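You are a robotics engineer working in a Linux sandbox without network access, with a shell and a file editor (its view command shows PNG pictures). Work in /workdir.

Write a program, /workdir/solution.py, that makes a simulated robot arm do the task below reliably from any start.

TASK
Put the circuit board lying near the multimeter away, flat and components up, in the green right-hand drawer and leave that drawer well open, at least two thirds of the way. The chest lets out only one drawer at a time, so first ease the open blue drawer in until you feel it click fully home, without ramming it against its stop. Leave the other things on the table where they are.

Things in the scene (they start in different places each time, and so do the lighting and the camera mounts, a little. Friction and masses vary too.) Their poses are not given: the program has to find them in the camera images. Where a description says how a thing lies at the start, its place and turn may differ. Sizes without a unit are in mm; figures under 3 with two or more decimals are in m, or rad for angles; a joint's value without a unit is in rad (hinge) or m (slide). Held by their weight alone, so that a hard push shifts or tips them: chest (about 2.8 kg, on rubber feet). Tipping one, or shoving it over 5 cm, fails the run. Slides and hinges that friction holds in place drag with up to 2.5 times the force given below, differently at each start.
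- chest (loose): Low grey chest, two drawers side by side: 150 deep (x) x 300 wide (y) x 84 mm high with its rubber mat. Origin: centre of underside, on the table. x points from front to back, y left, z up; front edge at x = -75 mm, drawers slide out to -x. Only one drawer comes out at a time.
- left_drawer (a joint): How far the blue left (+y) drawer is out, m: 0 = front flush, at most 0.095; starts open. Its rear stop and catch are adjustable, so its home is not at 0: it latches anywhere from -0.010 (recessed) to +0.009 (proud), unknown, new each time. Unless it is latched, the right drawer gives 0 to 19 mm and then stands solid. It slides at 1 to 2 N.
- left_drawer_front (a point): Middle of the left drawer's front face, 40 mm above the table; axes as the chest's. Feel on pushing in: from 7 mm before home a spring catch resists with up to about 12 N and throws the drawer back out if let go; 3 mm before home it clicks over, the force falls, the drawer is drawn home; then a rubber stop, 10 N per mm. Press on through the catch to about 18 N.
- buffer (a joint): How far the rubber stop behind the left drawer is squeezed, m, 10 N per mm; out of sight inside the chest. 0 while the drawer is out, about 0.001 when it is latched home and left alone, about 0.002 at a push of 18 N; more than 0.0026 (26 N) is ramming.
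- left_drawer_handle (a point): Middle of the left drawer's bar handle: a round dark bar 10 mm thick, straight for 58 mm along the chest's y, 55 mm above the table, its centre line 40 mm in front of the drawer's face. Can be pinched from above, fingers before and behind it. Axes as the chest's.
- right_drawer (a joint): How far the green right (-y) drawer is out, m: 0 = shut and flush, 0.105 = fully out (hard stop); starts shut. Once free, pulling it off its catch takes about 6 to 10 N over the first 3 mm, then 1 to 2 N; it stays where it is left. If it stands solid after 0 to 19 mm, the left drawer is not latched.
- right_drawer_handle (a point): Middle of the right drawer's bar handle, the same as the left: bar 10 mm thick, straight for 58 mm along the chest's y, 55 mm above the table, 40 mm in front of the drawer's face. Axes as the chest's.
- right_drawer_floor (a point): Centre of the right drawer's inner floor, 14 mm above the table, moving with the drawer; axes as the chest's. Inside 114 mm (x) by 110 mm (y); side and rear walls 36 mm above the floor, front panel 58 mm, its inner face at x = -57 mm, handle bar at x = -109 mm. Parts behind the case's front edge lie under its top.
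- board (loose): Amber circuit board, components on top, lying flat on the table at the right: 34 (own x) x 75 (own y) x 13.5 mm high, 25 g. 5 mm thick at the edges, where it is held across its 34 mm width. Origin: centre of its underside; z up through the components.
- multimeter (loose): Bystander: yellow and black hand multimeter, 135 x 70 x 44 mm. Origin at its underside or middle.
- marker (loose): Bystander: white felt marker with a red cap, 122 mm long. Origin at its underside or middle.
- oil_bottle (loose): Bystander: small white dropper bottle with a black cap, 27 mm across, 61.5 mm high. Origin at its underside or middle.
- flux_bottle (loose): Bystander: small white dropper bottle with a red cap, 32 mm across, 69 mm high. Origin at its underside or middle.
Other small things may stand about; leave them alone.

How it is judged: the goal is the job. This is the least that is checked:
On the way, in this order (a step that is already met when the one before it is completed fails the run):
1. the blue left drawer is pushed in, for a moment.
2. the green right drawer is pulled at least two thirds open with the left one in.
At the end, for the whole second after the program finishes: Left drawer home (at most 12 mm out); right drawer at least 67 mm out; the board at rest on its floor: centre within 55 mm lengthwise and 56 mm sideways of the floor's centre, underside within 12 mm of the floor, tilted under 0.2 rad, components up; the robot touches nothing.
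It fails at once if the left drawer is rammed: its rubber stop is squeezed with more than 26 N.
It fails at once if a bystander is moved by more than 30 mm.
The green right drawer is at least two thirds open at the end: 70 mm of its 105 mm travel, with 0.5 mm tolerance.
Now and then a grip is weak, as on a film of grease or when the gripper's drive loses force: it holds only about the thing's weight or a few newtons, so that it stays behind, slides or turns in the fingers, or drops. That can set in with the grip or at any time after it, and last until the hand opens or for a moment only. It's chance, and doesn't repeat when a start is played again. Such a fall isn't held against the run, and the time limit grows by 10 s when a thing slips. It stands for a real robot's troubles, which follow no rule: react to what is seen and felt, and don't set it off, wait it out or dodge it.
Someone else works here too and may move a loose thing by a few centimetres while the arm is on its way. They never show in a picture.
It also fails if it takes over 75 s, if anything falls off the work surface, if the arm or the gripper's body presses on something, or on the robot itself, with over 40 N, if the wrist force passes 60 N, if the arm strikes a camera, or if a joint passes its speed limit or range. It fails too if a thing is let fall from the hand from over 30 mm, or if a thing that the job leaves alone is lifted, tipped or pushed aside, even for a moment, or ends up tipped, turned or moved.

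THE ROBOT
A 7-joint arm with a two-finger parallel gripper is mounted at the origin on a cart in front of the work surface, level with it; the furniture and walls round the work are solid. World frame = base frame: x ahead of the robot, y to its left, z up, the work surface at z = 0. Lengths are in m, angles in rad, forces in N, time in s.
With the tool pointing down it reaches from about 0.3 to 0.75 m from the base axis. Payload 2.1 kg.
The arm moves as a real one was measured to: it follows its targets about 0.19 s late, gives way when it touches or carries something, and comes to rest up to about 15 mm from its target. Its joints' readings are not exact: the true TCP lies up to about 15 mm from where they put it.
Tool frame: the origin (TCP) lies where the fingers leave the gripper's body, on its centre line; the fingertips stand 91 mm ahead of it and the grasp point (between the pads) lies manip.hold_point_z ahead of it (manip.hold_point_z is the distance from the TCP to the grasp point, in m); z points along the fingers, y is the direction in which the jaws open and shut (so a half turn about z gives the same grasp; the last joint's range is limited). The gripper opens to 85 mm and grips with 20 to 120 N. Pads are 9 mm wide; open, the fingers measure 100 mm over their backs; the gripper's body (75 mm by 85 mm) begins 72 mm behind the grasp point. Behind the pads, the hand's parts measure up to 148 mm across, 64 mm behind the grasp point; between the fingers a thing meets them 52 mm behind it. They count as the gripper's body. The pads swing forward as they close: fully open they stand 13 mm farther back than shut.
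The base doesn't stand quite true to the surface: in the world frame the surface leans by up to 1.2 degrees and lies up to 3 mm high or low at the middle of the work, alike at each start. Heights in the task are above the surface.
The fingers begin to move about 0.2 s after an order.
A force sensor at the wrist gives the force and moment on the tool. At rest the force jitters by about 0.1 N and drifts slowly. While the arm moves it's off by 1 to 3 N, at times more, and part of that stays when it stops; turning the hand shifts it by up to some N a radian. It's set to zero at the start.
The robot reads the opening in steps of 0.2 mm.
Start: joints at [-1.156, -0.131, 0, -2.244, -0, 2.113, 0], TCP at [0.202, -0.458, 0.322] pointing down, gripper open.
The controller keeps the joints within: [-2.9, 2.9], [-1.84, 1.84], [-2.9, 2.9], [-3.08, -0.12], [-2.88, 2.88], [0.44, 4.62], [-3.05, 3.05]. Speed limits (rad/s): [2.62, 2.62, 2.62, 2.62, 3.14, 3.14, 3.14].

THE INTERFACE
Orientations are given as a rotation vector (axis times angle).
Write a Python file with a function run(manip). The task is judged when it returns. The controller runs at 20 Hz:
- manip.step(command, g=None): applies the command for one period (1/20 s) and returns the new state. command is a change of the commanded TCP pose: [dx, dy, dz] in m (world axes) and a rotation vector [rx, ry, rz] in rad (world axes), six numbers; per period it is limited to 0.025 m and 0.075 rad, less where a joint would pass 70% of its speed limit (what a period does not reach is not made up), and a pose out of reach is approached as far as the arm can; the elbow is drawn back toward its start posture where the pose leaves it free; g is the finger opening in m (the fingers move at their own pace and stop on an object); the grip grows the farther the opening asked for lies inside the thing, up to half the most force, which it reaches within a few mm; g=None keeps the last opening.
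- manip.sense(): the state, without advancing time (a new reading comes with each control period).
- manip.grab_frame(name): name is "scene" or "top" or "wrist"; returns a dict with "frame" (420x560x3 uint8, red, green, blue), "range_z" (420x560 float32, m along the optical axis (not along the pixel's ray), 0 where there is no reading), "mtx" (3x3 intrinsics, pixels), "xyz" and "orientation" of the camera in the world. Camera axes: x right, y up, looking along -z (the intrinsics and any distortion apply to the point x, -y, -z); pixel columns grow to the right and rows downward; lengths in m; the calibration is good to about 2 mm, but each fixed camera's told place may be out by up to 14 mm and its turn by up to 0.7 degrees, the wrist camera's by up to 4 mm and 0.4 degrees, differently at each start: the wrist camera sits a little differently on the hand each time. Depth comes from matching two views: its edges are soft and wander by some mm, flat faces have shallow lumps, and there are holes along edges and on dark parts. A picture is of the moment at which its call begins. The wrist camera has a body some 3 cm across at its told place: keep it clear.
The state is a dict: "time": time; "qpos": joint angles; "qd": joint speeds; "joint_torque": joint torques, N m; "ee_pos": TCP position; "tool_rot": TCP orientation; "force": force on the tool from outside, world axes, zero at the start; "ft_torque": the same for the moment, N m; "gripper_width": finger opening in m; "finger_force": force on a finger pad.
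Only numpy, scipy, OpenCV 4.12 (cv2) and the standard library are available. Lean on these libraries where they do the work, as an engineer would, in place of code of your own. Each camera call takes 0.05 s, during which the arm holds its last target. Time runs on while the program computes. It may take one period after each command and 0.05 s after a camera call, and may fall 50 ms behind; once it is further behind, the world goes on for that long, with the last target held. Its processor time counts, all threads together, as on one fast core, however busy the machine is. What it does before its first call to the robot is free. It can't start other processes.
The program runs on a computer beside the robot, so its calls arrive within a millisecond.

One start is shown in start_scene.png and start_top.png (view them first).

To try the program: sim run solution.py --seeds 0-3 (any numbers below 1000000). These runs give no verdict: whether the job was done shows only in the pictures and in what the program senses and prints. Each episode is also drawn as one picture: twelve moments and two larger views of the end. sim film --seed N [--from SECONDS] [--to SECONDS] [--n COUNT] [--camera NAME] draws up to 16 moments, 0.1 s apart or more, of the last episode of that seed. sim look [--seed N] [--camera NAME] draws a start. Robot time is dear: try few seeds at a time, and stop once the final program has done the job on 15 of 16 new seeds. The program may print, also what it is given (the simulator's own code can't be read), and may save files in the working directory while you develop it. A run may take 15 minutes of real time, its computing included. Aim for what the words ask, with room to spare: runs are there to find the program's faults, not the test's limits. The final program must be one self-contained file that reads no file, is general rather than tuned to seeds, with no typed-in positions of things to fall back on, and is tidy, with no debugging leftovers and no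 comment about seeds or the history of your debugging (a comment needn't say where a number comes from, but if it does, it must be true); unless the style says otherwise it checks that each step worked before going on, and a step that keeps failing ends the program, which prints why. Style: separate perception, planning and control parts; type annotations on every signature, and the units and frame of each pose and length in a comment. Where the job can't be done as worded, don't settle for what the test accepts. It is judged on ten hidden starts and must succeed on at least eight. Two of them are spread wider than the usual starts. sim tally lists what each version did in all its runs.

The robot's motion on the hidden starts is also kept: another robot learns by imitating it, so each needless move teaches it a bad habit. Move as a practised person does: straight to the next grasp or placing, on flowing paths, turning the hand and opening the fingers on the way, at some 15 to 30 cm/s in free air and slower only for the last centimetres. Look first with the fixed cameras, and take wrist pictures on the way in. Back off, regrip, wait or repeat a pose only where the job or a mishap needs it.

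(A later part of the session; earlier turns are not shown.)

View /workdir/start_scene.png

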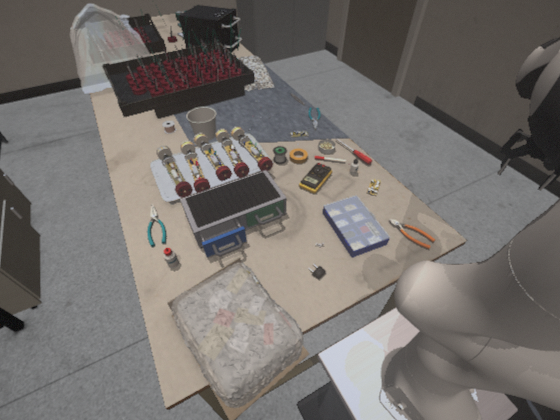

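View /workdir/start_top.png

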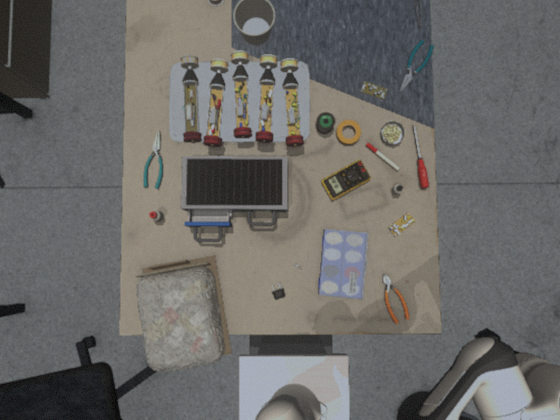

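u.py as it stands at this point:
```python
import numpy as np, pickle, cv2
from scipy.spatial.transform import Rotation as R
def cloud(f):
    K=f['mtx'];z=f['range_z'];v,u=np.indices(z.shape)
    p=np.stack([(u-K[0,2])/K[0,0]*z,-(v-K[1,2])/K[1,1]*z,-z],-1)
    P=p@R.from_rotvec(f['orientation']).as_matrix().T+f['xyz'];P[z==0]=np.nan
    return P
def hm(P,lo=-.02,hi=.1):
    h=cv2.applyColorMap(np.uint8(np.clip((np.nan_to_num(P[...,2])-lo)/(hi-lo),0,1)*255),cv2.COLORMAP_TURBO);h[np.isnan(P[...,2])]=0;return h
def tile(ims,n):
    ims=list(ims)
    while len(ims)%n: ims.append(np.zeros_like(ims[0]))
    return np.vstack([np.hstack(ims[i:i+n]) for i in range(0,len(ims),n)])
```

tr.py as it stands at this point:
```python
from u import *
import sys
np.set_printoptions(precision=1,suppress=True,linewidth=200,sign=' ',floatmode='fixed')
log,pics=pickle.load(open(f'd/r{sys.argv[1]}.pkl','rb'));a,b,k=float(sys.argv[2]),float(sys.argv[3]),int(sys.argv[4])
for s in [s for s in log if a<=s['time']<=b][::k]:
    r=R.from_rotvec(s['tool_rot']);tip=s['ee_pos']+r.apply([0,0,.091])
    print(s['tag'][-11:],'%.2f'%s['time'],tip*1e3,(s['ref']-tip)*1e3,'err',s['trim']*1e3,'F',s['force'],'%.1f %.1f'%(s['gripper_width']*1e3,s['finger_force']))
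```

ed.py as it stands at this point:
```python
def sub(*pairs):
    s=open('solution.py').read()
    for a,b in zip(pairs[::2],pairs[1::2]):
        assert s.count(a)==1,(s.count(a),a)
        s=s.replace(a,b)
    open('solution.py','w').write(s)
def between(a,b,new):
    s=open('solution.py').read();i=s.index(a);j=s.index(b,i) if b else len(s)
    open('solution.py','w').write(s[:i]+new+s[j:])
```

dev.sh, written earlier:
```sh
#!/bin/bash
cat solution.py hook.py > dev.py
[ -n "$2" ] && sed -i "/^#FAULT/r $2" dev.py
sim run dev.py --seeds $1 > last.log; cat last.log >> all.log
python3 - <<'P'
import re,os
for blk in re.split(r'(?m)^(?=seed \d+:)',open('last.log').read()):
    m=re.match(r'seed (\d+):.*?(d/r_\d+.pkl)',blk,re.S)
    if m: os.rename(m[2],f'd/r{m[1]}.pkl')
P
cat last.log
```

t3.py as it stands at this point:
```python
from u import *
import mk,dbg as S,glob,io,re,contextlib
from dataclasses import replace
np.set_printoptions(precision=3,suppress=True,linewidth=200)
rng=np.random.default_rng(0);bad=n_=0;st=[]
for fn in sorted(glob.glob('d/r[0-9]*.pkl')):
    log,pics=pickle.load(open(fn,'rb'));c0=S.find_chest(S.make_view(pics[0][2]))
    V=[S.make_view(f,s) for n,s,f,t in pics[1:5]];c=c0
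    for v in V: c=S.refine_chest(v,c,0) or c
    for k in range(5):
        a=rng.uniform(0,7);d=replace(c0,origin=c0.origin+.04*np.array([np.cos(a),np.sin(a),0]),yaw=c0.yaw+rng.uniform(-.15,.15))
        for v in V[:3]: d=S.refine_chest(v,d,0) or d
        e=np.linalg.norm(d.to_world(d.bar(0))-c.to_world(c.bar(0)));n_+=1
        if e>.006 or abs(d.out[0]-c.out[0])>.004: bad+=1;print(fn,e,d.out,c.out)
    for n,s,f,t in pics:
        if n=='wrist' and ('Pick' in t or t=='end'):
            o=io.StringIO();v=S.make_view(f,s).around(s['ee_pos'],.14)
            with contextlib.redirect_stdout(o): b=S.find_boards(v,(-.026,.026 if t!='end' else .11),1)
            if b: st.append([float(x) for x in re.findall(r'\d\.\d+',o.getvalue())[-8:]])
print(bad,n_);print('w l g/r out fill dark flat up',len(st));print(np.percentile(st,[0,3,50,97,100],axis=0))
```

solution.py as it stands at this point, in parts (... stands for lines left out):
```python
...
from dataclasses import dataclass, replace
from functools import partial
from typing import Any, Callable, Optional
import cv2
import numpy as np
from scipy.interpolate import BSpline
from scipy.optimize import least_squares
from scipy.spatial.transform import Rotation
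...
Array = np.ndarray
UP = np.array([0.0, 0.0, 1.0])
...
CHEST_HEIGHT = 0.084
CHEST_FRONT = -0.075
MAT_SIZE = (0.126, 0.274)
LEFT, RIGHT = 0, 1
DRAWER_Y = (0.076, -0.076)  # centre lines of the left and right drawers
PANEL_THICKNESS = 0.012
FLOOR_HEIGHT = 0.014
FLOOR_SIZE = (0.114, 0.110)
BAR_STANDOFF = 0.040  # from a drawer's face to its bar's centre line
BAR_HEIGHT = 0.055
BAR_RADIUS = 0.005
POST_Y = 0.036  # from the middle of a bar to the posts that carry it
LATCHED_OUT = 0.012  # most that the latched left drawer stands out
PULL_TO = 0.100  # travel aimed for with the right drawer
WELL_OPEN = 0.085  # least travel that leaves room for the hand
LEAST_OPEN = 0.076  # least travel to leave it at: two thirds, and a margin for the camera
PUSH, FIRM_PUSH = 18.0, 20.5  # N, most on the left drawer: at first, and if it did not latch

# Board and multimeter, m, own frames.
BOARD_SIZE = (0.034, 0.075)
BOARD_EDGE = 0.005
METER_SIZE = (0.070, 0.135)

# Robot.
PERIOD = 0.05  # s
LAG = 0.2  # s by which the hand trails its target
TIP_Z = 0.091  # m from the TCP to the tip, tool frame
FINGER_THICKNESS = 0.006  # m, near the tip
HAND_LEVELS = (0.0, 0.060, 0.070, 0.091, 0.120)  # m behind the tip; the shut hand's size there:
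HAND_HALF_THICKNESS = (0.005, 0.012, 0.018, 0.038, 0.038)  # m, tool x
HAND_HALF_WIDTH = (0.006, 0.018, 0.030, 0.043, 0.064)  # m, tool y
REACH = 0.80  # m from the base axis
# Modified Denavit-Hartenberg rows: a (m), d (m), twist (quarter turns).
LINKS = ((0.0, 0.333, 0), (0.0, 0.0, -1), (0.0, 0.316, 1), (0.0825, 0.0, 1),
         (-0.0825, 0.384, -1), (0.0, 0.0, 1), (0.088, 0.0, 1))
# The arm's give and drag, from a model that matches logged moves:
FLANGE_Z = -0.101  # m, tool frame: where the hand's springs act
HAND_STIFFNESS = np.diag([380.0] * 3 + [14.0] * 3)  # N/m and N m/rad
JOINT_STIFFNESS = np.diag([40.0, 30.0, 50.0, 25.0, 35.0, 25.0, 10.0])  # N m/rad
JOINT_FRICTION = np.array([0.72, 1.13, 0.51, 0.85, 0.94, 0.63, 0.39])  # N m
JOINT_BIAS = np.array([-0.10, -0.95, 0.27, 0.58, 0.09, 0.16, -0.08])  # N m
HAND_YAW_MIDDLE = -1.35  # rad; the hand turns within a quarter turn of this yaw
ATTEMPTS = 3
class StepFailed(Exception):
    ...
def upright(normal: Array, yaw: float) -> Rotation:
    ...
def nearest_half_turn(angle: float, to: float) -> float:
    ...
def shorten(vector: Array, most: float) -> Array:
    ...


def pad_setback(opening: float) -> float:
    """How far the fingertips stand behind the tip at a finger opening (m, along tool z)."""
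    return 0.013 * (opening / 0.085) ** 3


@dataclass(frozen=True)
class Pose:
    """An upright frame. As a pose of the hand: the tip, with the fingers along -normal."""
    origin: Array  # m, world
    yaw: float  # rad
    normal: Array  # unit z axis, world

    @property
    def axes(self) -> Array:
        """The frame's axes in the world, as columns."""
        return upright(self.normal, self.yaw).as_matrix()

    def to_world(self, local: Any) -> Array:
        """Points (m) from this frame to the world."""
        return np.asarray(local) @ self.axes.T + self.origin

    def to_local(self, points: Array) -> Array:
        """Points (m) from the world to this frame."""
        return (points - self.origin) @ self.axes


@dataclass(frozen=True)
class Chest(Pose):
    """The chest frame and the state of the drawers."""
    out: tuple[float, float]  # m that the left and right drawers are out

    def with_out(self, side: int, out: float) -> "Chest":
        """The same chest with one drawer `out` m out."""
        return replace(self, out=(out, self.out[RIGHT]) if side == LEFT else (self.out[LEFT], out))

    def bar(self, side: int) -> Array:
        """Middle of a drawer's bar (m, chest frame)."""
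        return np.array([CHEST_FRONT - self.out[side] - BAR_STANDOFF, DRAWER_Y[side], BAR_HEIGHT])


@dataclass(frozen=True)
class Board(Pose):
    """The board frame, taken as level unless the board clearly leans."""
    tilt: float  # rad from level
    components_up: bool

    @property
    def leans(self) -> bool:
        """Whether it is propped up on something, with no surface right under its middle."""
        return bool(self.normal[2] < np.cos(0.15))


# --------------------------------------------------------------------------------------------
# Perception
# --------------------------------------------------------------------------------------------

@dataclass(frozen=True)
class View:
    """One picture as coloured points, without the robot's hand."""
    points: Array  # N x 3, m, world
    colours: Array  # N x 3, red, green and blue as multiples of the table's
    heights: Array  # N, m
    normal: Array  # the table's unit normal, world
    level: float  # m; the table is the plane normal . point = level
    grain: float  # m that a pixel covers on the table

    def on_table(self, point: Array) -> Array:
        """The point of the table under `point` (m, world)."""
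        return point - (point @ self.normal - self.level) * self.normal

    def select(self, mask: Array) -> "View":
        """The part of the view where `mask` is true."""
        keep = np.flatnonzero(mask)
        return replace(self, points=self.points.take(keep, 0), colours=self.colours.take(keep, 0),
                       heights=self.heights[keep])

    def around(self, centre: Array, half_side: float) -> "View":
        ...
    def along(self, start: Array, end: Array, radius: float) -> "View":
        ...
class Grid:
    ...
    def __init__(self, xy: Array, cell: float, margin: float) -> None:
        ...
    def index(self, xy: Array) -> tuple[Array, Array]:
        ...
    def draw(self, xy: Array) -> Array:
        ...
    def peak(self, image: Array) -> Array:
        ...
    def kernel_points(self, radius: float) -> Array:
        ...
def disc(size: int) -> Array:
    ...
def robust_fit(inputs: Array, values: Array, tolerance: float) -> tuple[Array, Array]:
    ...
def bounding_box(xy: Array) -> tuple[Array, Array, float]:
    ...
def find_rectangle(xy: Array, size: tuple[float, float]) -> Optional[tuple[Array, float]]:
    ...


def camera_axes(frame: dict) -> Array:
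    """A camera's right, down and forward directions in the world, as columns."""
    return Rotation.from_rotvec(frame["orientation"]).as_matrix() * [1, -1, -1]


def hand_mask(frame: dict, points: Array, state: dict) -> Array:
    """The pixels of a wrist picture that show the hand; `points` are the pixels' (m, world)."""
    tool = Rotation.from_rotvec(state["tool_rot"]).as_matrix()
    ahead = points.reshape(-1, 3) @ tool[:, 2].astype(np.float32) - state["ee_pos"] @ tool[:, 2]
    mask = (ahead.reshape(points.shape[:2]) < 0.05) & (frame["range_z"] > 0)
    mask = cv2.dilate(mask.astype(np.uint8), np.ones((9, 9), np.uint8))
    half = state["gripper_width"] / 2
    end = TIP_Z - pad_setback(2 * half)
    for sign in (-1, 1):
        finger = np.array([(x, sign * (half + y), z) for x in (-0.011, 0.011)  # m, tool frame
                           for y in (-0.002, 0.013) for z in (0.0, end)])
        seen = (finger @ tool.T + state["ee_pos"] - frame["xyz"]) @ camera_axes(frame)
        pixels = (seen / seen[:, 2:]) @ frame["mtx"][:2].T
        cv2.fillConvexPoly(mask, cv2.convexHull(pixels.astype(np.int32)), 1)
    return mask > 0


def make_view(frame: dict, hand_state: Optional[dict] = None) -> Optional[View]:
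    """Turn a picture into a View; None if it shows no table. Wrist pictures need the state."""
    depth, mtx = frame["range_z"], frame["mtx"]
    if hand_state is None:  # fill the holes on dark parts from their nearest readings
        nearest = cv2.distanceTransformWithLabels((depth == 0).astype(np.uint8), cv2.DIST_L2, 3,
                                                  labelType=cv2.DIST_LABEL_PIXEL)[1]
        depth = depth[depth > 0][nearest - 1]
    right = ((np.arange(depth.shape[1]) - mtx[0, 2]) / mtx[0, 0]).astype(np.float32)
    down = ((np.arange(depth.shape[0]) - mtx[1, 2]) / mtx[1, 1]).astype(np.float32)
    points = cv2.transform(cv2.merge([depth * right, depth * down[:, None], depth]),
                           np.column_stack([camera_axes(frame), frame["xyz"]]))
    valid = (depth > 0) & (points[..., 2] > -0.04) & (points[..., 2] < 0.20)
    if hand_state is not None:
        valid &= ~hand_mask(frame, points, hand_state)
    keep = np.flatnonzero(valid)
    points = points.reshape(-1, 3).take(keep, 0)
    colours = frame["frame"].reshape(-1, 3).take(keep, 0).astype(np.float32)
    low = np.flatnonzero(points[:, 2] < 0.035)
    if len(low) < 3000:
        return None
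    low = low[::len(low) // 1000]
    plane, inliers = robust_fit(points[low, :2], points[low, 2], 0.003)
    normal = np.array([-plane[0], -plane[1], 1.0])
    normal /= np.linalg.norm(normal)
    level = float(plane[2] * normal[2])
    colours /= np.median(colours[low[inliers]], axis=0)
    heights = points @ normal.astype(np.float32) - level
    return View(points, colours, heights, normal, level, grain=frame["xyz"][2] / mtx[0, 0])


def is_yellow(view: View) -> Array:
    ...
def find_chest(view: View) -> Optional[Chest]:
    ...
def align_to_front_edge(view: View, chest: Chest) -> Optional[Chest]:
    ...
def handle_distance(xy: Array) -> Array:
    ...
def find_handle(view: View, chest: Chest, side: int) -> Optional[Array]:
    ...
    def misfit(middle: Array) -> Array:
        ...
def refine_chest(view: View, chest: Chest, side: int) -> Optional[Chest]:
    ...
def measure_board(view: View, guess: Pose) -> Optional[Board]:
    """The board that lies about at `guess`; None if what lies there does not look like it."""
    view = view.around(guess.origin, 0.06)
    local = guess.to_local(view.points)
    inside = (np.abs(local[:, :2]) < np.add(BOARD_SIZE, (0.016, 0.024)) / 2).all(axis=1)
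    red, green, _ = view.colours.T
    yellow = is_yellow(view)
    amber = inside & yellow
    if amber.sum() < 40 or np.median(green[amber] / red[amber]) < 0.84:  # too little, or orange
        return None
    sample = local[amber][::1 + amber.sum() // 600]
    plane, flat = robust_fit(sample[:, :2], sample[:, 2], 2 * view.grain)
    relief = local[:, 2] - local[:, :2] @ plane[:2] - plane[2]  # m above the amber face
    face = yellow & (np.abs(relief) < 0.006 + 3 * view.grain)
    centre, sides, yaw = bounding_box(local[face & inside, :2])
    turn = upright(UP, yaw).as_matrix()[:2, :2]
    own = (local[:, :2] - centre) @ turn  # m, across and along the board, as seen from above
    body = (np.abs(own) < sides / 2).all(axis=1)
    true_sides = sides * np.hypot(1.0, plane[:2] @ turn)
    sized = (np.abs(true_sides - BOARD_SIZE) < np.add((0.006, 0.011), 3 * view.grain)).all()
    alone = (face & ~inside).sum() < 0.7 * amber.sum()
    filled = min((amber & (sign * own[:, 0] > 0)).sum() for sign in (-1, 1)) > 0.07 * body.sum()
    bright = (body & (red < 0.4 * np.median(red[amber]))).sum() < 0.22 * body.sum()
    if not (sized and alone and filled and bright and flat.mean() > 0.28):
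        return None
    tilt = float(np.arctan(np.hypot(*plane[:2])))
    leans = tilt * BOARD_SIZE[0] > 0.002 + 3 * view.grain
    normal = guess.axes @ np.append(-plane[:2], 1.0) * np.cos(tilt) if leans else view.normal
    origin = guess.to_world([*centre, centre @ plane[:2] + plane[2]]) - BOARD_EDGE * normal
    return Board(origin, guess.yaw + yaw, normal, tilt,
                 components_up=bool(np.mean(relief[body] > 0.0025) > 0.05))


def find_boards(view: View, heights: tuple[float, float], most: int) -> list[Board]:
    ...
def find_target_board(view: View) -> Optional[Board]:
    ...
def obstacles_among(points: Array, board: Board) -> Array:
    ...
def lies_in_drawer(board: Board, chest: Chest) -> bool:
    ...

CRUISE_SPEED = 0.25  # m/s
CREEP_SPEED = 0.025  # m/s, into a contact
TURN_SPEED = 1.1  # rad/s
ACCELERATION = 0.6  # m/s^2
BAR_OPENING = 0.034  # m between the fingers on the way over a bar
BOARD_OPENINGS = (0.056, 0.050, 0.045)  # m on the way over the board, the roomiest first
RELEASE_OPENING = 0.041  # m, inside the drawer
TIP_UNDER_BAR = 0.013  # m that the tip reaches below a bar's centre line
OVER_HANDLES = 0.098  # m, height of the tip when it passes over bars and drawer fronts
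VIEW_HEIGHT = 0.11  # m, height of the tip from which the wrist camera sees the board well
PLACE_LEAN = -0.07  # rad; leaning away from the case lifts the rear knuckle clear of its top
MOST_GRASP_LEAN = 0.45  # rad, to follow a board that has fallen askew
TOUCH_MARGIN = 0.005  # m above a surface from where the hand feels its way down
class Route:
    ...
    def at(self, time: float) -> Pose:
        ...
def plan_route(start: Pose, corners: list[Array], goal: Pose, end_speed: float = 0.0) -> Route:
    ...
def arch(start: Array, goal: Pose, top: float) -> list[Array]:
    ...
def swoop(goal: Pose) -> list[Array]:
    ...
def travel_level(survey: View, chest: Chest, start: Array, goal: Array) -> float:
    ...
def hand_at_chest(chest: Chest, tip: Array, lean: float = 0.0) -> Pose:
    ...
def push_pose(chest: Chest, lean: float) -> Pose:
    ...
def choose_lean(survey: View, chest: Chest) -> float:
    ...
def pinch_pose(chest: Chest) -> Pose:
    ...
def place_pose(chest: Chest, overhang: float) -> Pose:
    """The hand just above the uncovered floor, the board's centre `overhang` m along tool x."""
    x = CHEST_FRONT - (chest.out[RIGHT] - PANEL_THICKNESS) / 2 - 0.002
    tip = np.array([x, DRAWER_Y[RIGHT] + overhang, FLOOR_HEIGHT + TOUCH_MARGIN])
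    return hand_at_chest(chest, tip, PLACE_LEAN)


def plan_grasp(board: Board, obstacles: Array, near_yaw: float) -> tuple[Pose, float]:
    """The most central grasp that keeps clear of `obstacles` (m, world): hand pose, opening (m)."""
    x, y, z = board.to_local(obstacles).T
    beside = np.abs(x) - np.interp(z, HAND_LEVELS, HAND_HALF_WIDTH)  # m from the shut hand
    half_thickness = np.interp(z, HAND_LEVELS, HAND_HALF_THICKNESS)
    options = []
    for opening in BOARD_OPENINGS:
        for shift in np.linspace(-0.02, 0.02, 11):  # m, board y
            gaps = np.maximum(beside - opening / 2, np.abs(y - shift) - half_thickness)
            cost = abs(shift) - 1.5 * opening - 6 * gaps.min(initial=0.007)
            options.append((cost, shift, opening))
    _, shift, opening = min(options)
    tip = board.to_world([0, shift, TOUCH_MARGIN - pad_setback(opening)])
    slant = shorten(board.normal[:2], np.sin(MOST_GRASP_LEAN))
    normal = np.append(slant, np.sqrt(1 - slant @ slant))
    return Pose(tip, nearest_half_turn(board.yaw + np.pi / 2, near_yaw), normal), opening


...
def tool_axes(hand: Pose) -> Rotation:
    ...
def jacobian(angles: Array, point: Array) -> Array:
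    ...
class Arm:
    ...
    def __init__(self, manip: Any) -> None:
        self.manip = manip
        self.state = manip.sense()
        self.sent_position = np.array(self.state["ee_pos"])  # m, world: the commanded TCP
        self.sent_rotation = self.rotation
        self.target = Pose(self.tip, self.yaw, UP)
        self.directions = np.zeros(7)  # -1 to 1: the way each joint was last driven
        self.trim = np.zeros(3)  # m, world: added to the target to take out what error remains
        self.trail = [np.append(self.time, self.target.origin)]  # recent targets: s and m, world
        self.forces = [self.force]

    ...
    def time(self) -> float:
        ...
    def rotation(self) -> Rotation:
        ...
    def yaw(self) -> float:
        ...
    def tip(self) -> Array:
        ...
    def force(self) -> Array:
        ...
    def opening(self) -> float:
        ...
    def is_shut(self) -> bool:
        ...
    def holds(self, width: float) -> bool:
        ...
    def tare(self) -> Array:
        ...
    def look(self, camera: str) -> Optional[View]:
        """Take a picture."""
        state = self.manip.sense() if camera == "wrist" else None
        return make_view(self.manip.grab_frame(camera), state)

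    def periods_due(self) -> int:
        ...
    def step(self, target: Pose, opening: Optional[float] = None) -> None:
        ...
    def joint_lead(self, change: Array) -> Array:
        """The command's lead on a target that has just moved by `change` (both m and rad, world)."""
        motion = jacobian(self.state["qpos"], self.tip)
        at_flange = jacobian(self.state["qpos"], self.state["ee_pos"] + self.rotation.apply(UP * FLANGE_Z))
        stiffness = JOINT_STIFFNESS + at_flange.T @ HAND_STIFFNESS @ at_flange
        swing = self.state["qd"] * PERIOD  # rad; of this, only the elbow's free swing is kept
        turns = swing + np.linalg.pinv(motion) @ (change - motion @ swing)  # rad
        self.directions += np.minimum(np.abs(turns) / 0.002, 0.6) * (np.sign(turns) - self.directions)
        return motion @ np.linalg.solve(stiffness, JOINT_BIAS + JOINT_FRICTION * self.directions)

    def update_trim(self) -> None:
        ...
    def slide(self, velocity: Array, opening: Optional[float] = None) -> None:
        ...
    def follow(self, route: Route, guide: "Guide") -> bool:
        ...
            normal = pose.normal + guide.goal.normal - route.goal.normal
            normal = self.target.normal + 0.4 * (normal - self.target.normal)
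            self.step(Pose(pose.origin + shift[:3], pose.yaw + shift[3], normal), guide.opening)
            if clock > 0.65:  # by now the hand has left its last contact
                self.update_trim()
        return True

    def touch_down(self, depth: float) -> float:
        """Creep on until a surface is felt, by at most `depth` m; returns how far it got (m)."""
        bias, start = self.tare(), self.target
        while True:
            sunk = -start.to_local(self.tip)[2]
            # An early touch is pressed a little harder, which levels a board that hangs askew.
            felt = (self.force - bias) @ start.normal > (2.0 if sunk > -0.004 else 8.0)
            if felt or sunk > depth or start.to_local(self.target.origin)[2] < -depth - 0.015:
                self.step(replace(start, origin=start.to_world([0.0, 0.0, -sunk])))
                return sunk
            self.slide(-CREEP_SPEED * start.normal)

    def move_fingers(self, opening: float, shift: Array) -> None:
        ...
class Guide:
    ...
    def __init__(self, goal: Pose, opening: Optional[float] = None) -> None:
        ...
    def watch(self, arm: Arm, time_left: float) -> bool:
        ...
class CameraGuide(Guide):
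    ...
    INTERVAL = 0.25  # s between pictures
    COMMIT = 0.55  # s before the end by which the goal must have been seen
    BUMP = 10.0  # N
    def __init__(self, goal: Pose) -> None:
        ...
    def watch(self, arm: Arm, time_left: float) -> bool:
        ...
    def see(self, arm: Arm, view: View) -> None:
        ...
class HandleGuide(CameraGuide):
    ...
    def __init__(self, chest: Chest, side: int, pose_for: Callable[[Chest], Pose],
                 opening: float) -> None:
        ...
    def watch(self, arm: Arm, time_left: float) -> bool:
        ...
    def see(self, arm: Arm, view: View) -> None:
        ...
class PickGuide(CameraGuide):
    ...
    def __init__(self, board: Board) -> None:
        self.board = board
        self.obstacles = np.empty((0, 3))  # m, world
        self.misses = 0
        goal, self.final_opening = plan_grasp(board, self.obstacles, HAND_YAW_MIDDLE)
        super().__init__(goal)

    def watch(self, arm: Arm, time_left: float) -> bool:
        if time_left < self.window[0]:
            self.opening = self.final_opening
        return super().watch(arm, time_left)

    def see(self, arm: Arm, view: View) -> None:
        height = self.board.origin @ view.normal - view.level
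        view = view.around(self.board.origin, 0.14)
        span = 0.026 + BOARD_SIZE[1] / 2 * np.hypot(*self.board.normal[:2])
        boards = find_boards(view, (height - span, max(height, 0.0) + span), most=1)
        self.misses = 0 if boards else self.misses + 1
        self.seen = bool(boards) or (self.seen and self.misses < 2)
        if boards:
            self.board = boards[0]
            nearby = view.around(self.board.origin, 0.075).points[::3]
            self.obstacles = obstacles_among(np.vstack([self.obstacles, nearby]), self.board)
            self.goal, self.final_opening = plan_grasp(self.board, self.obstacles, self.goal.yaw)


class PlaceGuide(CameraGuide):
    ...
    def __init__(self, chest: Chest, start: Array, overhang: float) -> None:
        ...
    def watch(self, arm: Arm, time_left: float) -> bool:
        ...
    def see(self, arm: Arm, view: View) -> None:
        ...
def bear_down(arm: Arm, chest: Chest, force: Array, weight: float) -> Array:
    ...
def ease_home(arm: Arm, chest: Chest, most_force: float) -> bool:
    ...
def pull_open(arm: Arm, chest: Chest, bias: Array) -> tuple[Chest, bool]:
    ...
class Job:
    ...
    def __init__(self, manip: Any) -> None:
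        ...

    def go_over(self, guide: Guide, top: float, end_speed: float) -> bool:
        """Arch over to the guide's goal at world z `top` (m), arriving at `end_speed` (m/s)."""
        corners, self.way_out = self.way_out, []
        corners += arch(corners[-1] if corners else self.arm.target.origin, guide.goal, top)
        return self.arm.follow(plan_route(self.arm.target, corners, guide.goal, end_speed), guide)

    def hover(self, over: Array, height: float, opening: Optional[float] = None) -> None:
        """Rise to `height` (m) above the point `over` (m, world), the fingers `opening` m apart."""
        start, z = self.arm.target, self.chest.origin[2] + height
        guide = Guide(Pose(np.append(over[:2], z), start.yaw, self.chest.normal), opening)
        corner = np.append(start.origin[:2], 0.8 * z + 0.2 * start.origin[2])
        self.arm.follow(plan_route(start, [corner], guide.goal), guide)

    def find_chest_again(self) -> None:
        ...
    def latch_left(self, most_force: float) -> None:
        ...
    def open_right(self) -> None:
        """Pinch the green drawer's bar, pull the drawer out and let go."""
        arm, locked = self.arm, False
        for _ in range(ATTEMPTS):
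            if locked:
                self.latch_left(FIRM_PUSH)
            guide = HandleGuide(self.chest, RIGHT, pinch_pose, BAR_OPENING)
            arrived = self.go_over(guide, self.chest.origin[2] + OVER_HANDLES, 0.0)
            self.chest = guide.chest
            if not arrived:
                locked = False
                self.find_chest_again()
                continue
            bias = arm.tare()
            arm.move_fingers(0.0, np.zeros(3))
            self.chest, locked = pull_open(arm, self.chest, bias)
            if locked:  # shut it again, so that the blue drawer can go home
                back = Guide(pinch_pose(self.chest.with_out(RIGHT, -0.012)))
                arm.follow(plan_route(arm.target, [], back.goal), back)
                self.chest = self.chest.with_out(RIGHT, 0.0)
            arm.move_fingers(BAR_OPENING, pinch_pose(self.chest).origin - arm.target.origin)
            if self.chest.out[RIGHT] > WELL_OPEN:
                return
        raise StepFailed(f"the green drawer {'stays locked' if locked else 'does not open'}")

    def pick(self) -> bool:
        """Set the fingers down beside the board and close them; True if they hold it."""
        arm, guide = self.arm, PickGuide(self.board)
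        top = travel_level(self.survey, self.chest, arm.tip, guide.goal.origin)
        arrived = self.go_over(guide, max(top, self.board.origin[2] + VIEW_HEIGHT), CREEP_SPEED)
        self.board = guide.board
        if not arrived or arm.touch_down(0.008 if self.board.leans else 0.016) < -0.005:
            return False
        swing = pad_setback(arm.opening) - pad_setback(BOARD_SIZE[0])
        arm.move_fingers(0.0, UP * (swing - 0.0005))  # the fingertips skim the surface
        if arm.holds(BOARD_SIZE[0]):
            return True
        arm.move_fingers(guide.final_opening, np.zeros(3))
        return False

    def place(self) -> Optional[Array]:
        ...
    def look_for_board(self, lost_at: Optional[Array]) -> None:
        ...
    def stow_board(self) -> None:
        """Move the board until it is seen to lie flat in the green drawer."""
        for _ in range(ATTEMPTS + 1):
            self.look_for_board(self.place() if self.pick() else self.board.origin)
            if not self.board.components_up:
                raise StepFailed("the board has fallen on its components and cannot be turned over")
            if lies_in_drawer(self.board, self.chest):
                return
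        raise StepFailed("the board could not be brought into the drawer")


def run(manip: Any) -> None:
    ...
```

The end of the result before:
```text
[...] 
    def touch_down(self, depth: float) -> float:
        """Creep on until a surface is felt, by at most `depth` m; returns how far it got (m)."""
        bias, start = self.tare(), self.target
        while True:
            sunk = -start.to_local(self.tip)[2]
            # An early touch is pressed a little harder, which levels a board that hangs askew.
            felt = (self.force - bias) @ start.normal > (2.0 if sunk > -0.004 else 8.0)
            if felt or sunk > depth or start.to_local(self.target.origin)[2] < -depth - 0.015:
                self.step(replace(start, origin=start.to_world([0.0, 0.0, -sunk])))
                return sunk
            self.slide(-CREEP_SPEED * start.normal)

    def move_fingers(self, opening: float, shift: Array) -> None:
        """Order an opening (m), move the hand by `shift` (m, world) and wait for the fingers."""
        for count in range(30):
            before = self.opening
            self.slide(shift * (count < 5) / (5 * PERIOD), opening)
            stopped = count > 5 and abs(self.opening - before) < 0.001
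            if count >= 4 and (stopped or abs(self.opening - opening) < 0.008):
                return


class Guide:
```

```bash
cd /workdir; python3 - <<'E'
from u import *
ims=[]
for s,t in((13,18.85),(14,19.1),(15,18.85),(16,19.05),(13,19.9),(13,21.5)):
    log,pics=pickle.load(open(f'd/r{s}.pkl','rb'));ims.append([f['frame'][...,::-1] for n,st,f,_ in pics if n=='wrist' and st['time']>=t][0])
cv2.imwrite('a.png',tile(ims,3))
E
python3 tr.py 13 19.7 20.5 1
```

View /workdir/a.png

```text
w:PickGuide 19.70 [ 524.4 -210.6  118.9] [  1.0  -2.8 -22.2] err [ 1.5 -0.3  1.5] F [ 0.8  0.1  0.7] 55.9 0.0
w:PickGuide 19.75 [ 524.9 -211.6  113.0] [  0.3  -2.2 -27.1] err [ 0.8 -0.2  0.2] F [ 0.3  1.3  1.3] 55.9 0.0
w:PickGuide 19.85 [ 525.1 -212.7   97.0] [ -0.0  -1.3 -21.1] err [ 0.3 -0.7 -0.3] F [ 0.6  1.2  0.3] 55.9 0.0
w:PickGuide 19.90 [ 524.5 -212.9   87.9] [  0.6  -1.3 -28.9] err [ 0.7 -0.9 -2.0] F [ 0.7  0.9 -0.2] 55.9 0.0
w:PickGuide 19.95 [ 524.3 -213.1   78.7] [  0.9  -1.3 -26.7] err [ 0.8 -0.9 -2.9] F [ 0.6  2.4 -0.1] 55.9 0.0
w:PickGuide 20.00 [ 524.1 -213.2   69.2] [  1.2  -1.3 -23.4] err [ 1.0 -0.9 -1.8] F [ 1.8  1.8  0.3] 55.9 0.0
w:PickGuide 20.10 [ 523.5 -213.4   51.5] [  1.8  -1.2 -11.1] err [ 1.7 -1.0  0.6] F [-0.3  0.4 -0.9] 55.9 0.0
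w:PickGuide 20.15 [ 523.2 -213.4   44.3] [  2.3  -1.2 -12.9] err [ 2.1 -1.2  1.6] F [-1.6  0.5  0.4] 55.9 0.1
w:PickGuide 20.20 [ 523.4 -213.4   43.9] [  2.2  -0.9 -16.3] err [ 1.9 -1.3 -3.4] F [-5.6  2.3 10.8] 56.1 4.9
ollow:Guide 20.25 [ 523.2 -213.3   43.8] [  2.6  -0.8 -19.5] err [ 2.2 -1.3 -7.9] F [-3.9  1.8 14.0] 56.1 6.8
ollow:Guide 20.30 [ 523.2 -213.4   43.7] [  2.6  -0.7 -18.6] err [  2.3  -1.1 -12.4] F [-3.7  2.9 15.4] 56.1 7.7
ollow:Guide 20.35 [ 523.2 -213.4   43.8] [  2.6  -0.7 -16.6] err [  2.4  -0.9 -16.2] F [-3.1  2.9 12.4] 56.1 6.3
ollow:Guide 20.40 [ 523.2 -213.4   43.9] [  2.6  -0.7 -12.9] err [  2.6  -0.7 -19.7] F [-2.5  2.1 10.5] 56.1 5.1
ollow:Guide 20.45 [ 523.2 -213.4   44.0] [ 2.5 -0.8 -7.7] err [  2.6  -0.7 -18.8] F [-1.5  1.8  7.2] 56.1 3.7
ollow:Guide 20.50 [ 523.2 -213.4   44.1] [ 2.5 -1.0 -1.1] err [  2.6  -0.7 -16.8] F [-0.1  1.6  2.8] 56.1 1.4
```

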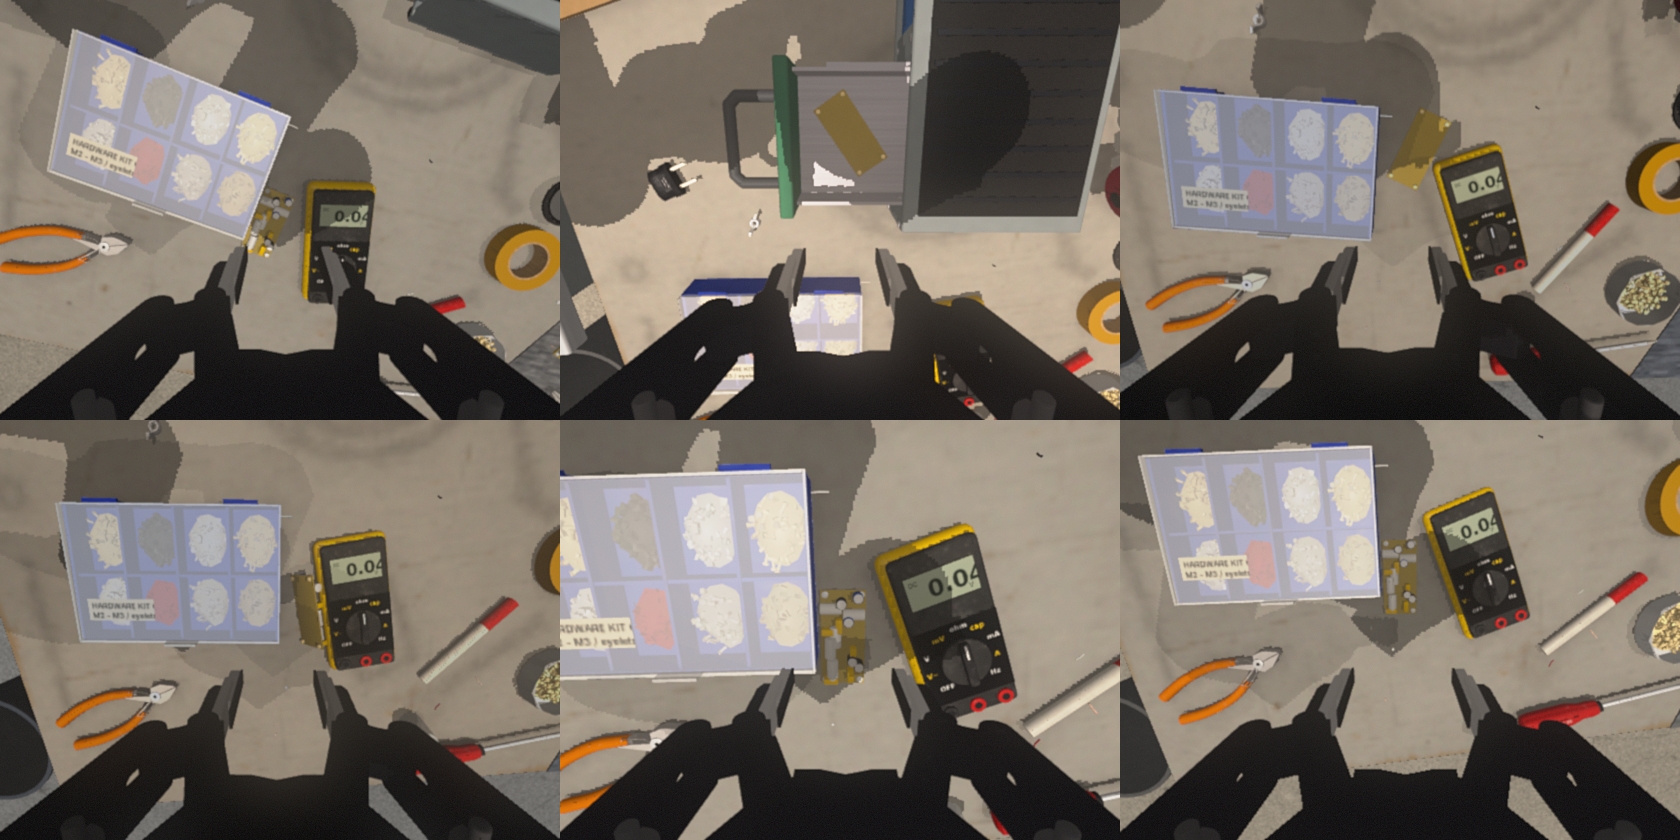

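```bash
cd /workdir; python3 - <<'E'
from ed import *
between('def plan_grasp','''# --------------------------------------------------------------------------------------------
# Control''','''@dataclass(frozen=True)
class Grasp:
    """A way to take the board across its width."""
    hand: Pose  # just above the surface
    opening: float  # m
    clearance: float  # m from the fingers to other things, counted up to AMPLE_CLEARANCE


def plan_grasp(board: Board, obstacles: Array, near_yaw: float) -> Grasp:
    """The most central grasp that keeps clear of `obstacles` (m, world), turned near `near_yaw`."""
    x, y, z = board.to_local(obstacles).T
    beside = np.abs(x) - np.interp(z, HAND_LEVELS, HAND_HALF_WIDTH)  # m from the shut hand
    half_thickness = np.interp(z, HAND_LEVELS, HAND_HALF_THICKNESS)
    options = []
    for opening in BOARD_OPENINGS:
        for shift in np.linspace(-0.02, 0.02, 11):  # m, board y
            gaps = np.maximum(beside - opening / 2, np.abs(y - shift) - half_thickness)
            clearance = np.partition(np.append(gaps, [AMPLE_CLEARANCE] * 4), 3)[3]  # skips specks
            options.append((abs(shift) - 1.5 * opening - 6 * clearance, shift, opening, clearance))
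    _, shift, opening, clearance = min(options)
    tip = board.to_world([0, shift, TOUCH_MARGIN - pad_setback(opening)])
    slant = shorten(board.normal[:2], np.sin(MOST_GRASP_LEAN))
    normal = np.append(slant, np.sqrt(1 - slant @ slant))
    yaw = nearest_half_turn(board.yaw + np.pi / 2, near_yaw)
    return Grasp(Pose(tip, yaw, normal), opening, clearance)


def plan_nudge(board: Board, obstacles: Array) -> Optional[Array]:
    """A short slide (m, world) that gives the board room for a grasp; None if there is none."""
    obstacles = obstacles[::1 + len(obstacles) // 1000]
    places = board.to_local(obstacles)[:, :2]
    best, most = None, LEAST_CLEARANCE
    for length in (0.015, 0.03):
        for angle in np.linspace(0, 2 * np.pi, 12, endpoint=False):
            slide = length * np.array([np.cos(angle), np.sin(angle), 0.0])  # m, board frame
            if (np.abs(places - slide[:2]) < np.divide(BOARD_SIZE, 2)).all(axis=1).any():
                continue
            grasp = plan_grasp(replace(board, origin=board.to_world(slide)), obstacles, 0.0)
            room = grasp.clearance + (grasp.opening - BOARD_OPENINGS[-1]) / 2 - 0.1 * length
            if room > most:
                best, most = board.axes @ slide, room
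    return best


''')
sub('RELEASE_OPENING = 0.041','LEAST_CLEARANCE, AMPLE_CLEARANCE = 0.001, 0.007  # m from the open fingers to other things\nRELEASE_OPENING = 0.041',
'BOARD_EDGE = 0.005','BOARD_EDGE = 0.005  # thickness\nBOARD_HEIGHT = 0.0135  # over the components',
'''        goal, self.final_opening = plan_grasp(board, self.obstacles, HAND_YAW_MIDDLE)
        super().__init__(goal)
''','''        self.grasp = plan_grasp(board, self.obstacles, HAND_YAW_MIDDLE)
        self.nudge: Optional[Array] = None  # m, world: the slide that a cramped board needs first
        super().__init__(self.grasp.hand)
''','''        if time_left < self.window[0]:
            self.opening = self.final_opening
        return super().watch(arm, time_left)
''','''        if time_left < self.window[0]:
            self.opening = self.grasp.opening
        if time_left < self.COMMIT and self.grasp.clearance < LEAST_CLEARANCE and not self.judged:
            self.judged = True
            self.nudge = None if self.board.leans else plan_nudge(self.board, self.obstacles)
        return self.nudge is None and super().watch(arm, time_left)
''','''        self.misses = 0
''','''        self.misses = 0  # pictures in a row without the board
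        self.judged = False  # whether a nudge has been looked for
''','''            self.goal, self.final_opening = plan_grasp(self.board, self.obstacles, self.goal.yaw)
''','''            self.grasp = plan_grasp(self.board, self.obstacles, self.goal.yaw)
            self.goal = self.grasp.hand
''','guide.final_opening, np.zeros','guide.grasp.opening, np.zeros','view.around(self.board.origin, 0.075).points[::3]','view.around(self.board.origin, 0.08).points[::5]',
'''        if not arrived or arm.touch_down(0.008''','''        if guide.nudge is not None:
            self.nudge_board(guide.nudge)
        if not arrived or arm.touch_down(0.008''',
'''    def pick(self)''','''    def nudge_board(self, slide: Array) -> None:
        """Press the shut fingers lightly on the board and draw it along `slide` (m, world)."""
        arm = self.arm
        arm.move_fingers(0.0, np.zeros(3))
        self.go_straight(self.board.to_world([0, 0, BOARD_HEIGHT + TOUCH_MARGIN]), CREEP_SPEED)
        arm.touch_down(0.02)
        self.go_straight(arm.target.origin - 0.006 * UP)
        self.go_straight(arm.target.origin + slide + shorten(slide, 0.005))  # the arm gives a little

    def pick(self)''','''    def hover(self''','''    def go_straight(self, tip: Array, end_speed: float = 0.0) -> None:
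        """Move the tip in a line to `tip` (m, world), arriving at `end_speed` (m/s)."""
        goal = replace(self.arm.target, origin=tip)
        self.arm.follow(plan_route(self.arm.target, [], goal, end_speed), Guide(goal))

    def hover(self''','''                back = Guide(pinch_pose(self.chest.with_out(RIGHT, -0.012)))
                arm.follow(plan_route(arm.target, [], back.goal), back)
''','''                self.go_straight(pinch_pose(self.chest.with_out(RIGHT, -0.012)).origin)
''','''        at_flange = jacobian(self.state["qpos"], self.state["ee_pos"] + self.rotation.apply(UP * FLANGE_Z))
''','''        flange = self.state["ee_pos"] + self.rotation.apply(UP * FLANGE_Z)
        at_flange = jacobian(self.state["qpos"], flange)
''','range(ATTEMPTS + 1)','range(ATTEMPTS + 2)','# The arm\'s give and drag, from a model that matches logged moves:','# The arm\'s give and drag: springs at the hand and in the joints, and joint friction.')
E
cat > t4.py <<'E'
from u import *
import solution as S,glob
for fn in sorted(glob.glob('d/r[0-9]*.pkl')):
    log,pics=pickle.load(open(fn,'rb'));g=S.PickGuide(S.find_target_board(S.make_view(pics[0][2])));o=[]
    t1=[s['time'] for s in log if s['tag']=='touch_down'][0]
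    for n,s,f,t in pics:
        if n=='wrist' and 'Pick' in t and s['time']<t1: g.see(None,S.make_view(f,s));o.append('%d/%.0f/%.0f'%(g.grasp.opening*1e3,g.grasp.clearance*1e3,g.board.to_local(g.goal.origin)[1]*1e3))
    s=[s for s in log if s['tag']=='pull_open'][0];tip=s['ee_pos']+R.from_rotvec(s['tool_rot']).apply([0,0,.091])
    print(fn,'bar err %.1f'%((tip-s['ref'])[0]*1e3),*o)
E
python3 t4.py; ./dev.sh 13 f_drop.py | grep -v 'refine\|find_chest' | sed -n '1,4p;18,70p'
```

```text
d/r0.pkl bar err 1.2 56/7/0 56/7/-0 56/7/0 56/7/-0 56/7/0
d/r1.pkl bar err 5.6 56/7/0 56/7/0 56/7/0 56/7/-0 56/7/0 56/6/-12
d/r12.pkl bar err 1.5 56/7/-0 56/7/-0 56/7/0 56/7/0 56/7/0 56/7/0
d/r13.pkl bar err -0.5 56/7/-0 56/7/-0 56/7/0 56/7/-0 56/7/-0
d/r14.pkl bar err 0.7 56/7/0 56/7/-0 56/7/-0 56/7/-0 56/7/-0
d/r15.pkl bar err 5.7 56/7/-0 56/7/-4 56/-3/-20 56/-8/-20 56/-9/-20
d/r16.pkl bar err 2.6 56/7/-0 56/7/-0 56/7/-0 56/7/-0 56/7/0 56/7/-0
d/r17.pkl bar err 2.9 56/7/0 56/7/0 56/7/0 56/7/0 56/7/0
d/r2.pkl bar err 0.8 56/7/12 56/7/-8 56/7/8 56/7/12 56/7/12 56/7/12
d/r20.pkl bar err 2.3 56/7/-0 56/7/-0 56/7/0 56/7/0 56/7/-0
d/r3.pkl bar err 1.8 56/7/-0 56/7/0 56/7/-0 56/7/0 56/7/0
d/r4.pkl bar err 2.1 56/7/-0 56/7/0 56/7/0 56/7/-0 56/7/-0
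d/r5.pkl bar err 0.8 56/7/-0 56/7/0 56/7/-0 56/7/-0 56/7/-0
d/r6.pkl bar err 0.2 56/7/0 56/7/-0 56/7/-0 56/7/0 56/7/0
d/r7.pkl bar err 2.4 56/7/0 56/7/0 56/7/-0 56/7/-0 56/7/-4
d/r8.pkl bar err 4.2 56/6/-20 56/4/-20 56/7/12 56/6/12 56/6/12
seed 13: ran (25.5 s)
  peaks (forces smoothed over 0.04 s; joint_speed as a share of its limit): {'wrist_N': 13.11, 'joint_speed': 0.51}; upsets: ['board was moved 32 mm at 12.9 s']
  printed:
    Stopped: the board has fallen on its components and cannot be turned over.
    14.75-15.35 touch_down 0.00867 w 0.0559 ff 3.6
    15.35-15.80 move_fingers None w 0.0299 ff 60.4
    15.80-17.55 follow:PlaceGuide False w 0.0002 ff 0
    17.55-18.90 follow:Guide True w 0.0409 ff 0
    18.95-18.95    find_boards [[ 0.5432 -0.2082  0.0165] yaw 0.037 tilt 0.01 up True]
    18.95-18.95    lies_in_drawer False
    19.25-19.25    find_boards [[ 0.5421 -0.2133  0.0166] yaw 0.034 tilt 0.00 up False]
    19.50-19.50    find_boards [[ 0.5437 -0.2096  0.0164] yaw 0.041 tilt 0.00 up False]
    19.75-19.75    find_boards []
    18.95-19.90 follow:PickGuide False w 0.0559 ff 0
    19.90-20.45 move_fingers None w 0.0051 ff 0
    20.45-20.85 follow:Guide True w 0 ff 0
    20.85-21.75 touch_down 0.01478 w 0 ff 2.4
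    21.75-22.00 follow:Guide True w 0 ff 1.7
    22.00-22.70 follow:Guide True w -0 ff 1.5
    22.70-24.05 follow:Guide True w 0.0409 ff 0
    24.10-24.10    find_boards [[ 0.5249 -0.2438  0.0164] yaw 0.038 tilt 0.00 up False]
    d/r_47868100.pkl
seed 13 drawn, picture: /workdir/pics/film_54_13.png
1 run
```

```bash
cd /workdir; python3 - <<'E'
from ed import *
sub('def hand_mask(','''def deproject(frame: dict, depth: Array) -> Array:
    """Each pixel's point (m, world) at the given depths (m along the optical axis)."""
    mtx = frame["mtx"]
    right = ((np.arange(depth.shape[1]) - mtx[0, 2]) / mtx[0, 0]).astype(np.float32)
    down = ((np.arange(depth.shape[0]) - mtx[1, 2]) / mtx[1, 1]).astype(np.float32)
    return cv2.transform(cv2.merge([depth * right, depth * down[:, None], depth]),
                         np.column_stack([camera_axes(frame), frame["xyz"]]))


def wrist_camera_offset(frame: dict, state: dict) -> float:
    """How far the wrist camera sits from its told place (m, tool y), judged by the open fingers."""
    points = deproject(frame, frame["range_z"])[frame["range_z"] > 0] - state["ee_pos"]
    x, y, z = (points @ Rotation.from_rotvec(state["tool_rot"]).as_matrix()).T
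    pads = (np.abs(x) < 0.015) & (z > 0.025) & (z < 0.065)
    sides = [y[pads & (np.abs(y - sign * state["gripper_width"] / 2) < 0.015)] for sign in (-1, 1)]
    if min(map(len, sides)) < 50:
        return 0.0
    return float(np.clip(-(np.median(sides[0]) + np.median(sides[1])) / 2, -0.005, 0.005))


def hand_mask(''','''    right = ((np.arange(depth.shape[1]) - mtx[0, 2]) / mtx[0, 0]).astype(np.float32)
    down = ((np.arange(depth.shape[0]) - mtx[1, 2]) / mtx[1, 1]).astype(np.float32)
    points = cv2.transform(cv2.merge([depth * right, depth * down[:, None], depth]),
                           np.column_stack([camera_axes(frame), frame["xyz"]]))
''','''    points = deproject(frame, depth)
''','(-0.011, 0.011)','(-0.013, 0.013)','(-0.002, 0.013)','(-0.003, 0.014)',
'''        state = self.manip.sense() if camera == "wrist" else None
        return make_view(self.manip.grab_frame(camera), state)
''','''        state, frame = self.manip.sense(), self.manip.grab_frame(camera)
        if camera != "wrist":
            return make_view(frame)
        offset = Rotation.from_rotvec(state["tool_rot"]).apply([0.0, self.camera_offset, 0.0])
        return make_view({**frame, "xyz": frame["xyz"] + offset}, state)
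''','''        self.state = manip.sense()
''','''        self.state = manip.sense()
        self.camera_offset = wrist_camera_offset(manip.grab_frame("wrist"), self.state)  # m, tool y
''','''    return Board(origin, guess.yaw + yaw, normal, tilt,
                 components_up=bool(np.mean(relief[body] > 0.0025) > 0.05))''','''    bare = view.grain < 0.002 and np.mean(relief[body] > 0.0025) < 0.2  # shows only from near by
    return Board(origin, guess.yaw + yaw, normal, tilt, components_up=not bare)''')
s=open('t4.py').read()
s=s.replace("    t1=","    d=pickle.load(open(fn.replace('/r','/s'),'rb'));off=S.wrist_camera_offset(d['wrist'],d['s'])\n    t1=").replace("S.make_view(f,s)","S.make_view(dict(f,xyz=f['xyz']+R.from_rotvec(s['tool_rot']).apply([0,off,0])),s)").replace("print(fn,","print(fn,'off %.1f'%(off*1e3),")
open('t4.py','w').write(s)
E
python3 t4.py
```

```text
d/r0.pkl off -0.3 bar err 1.2 56/7/0 56/7/-0 56/7/-0 56/7/-0 56/7/0
d/r1.pkl off -4.2 bar err 5.6 56/7/0 56/7/0 56/7/-0 56/7/0 56/7/-0 56/7/0
d/r12.pkl off -1.8 bar err 1.5 56/7/-0 56/7/-0 56/7/-0 56/7/-0 56/7/0 56/7/0
d/r13.pkl off 0.4 bar err -0.5 56/7/-0 56/7/-0 56/7/-0 56/7/-0 56/7/-0
d/r14.pkl off -0.6 bar err 0.7 56/7/0 56/7/0 56/7/0 56/7/-0 56/7/-0
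d/r15.pkl off -4.9 bar err 5.7 56/7/-0 56/7/0 56/7/0 56/7/0 56/7/-0
d/r16.pkl off -2.2 bar err 2.6 56/7/-0 56/7/-0 56/7/0 56/7/0 56/7/-0 56/7/-0
d/r17.pkl off -2.2 bar err 2.9 56/7/0 56/7/0 56/7/0 56/7/-0 56/7/0
d/r2.pkl off -1.1 bar err 0.8 56/7/12 56/7/-8 56/7/8 56/7/12 56/7/12 56/7/12
d/r20.pkl off -1.4 bar err 2.3 56/7/-0 56/7/0 56/7/-0 56/7/-0 56/7/-0
d/r3.pkl off -1.4 bar err 1.8 56/7/-0 56/7/0 56/7/0 56/7/-0 56/7/-0
d/r4.pkl off -1.4 bar err 2.1 56/7/-0 56/7/-0 56/7/-0 56/7/0 56/7/0
d/r5.pkl off -0.6 bar err 0.8 56/7/0 56/7/-0 56/7/0 56/7/0 56/7/0
d/r6.pkl off -0.4 bar err 0.2 56/7/0 56/7/-0 56/7/0 56/7/-0 56/7/-0
d/r7.pkl off -2.7 bar err 2.4 56/7/0 56/7/0 56/7/0 56/7/0 56/7/-0
d/r8.pkl off -3.0 bar err 4.2 56/7/-20 56/4/-20 56/7/12 56/7/12 56/7/16
```

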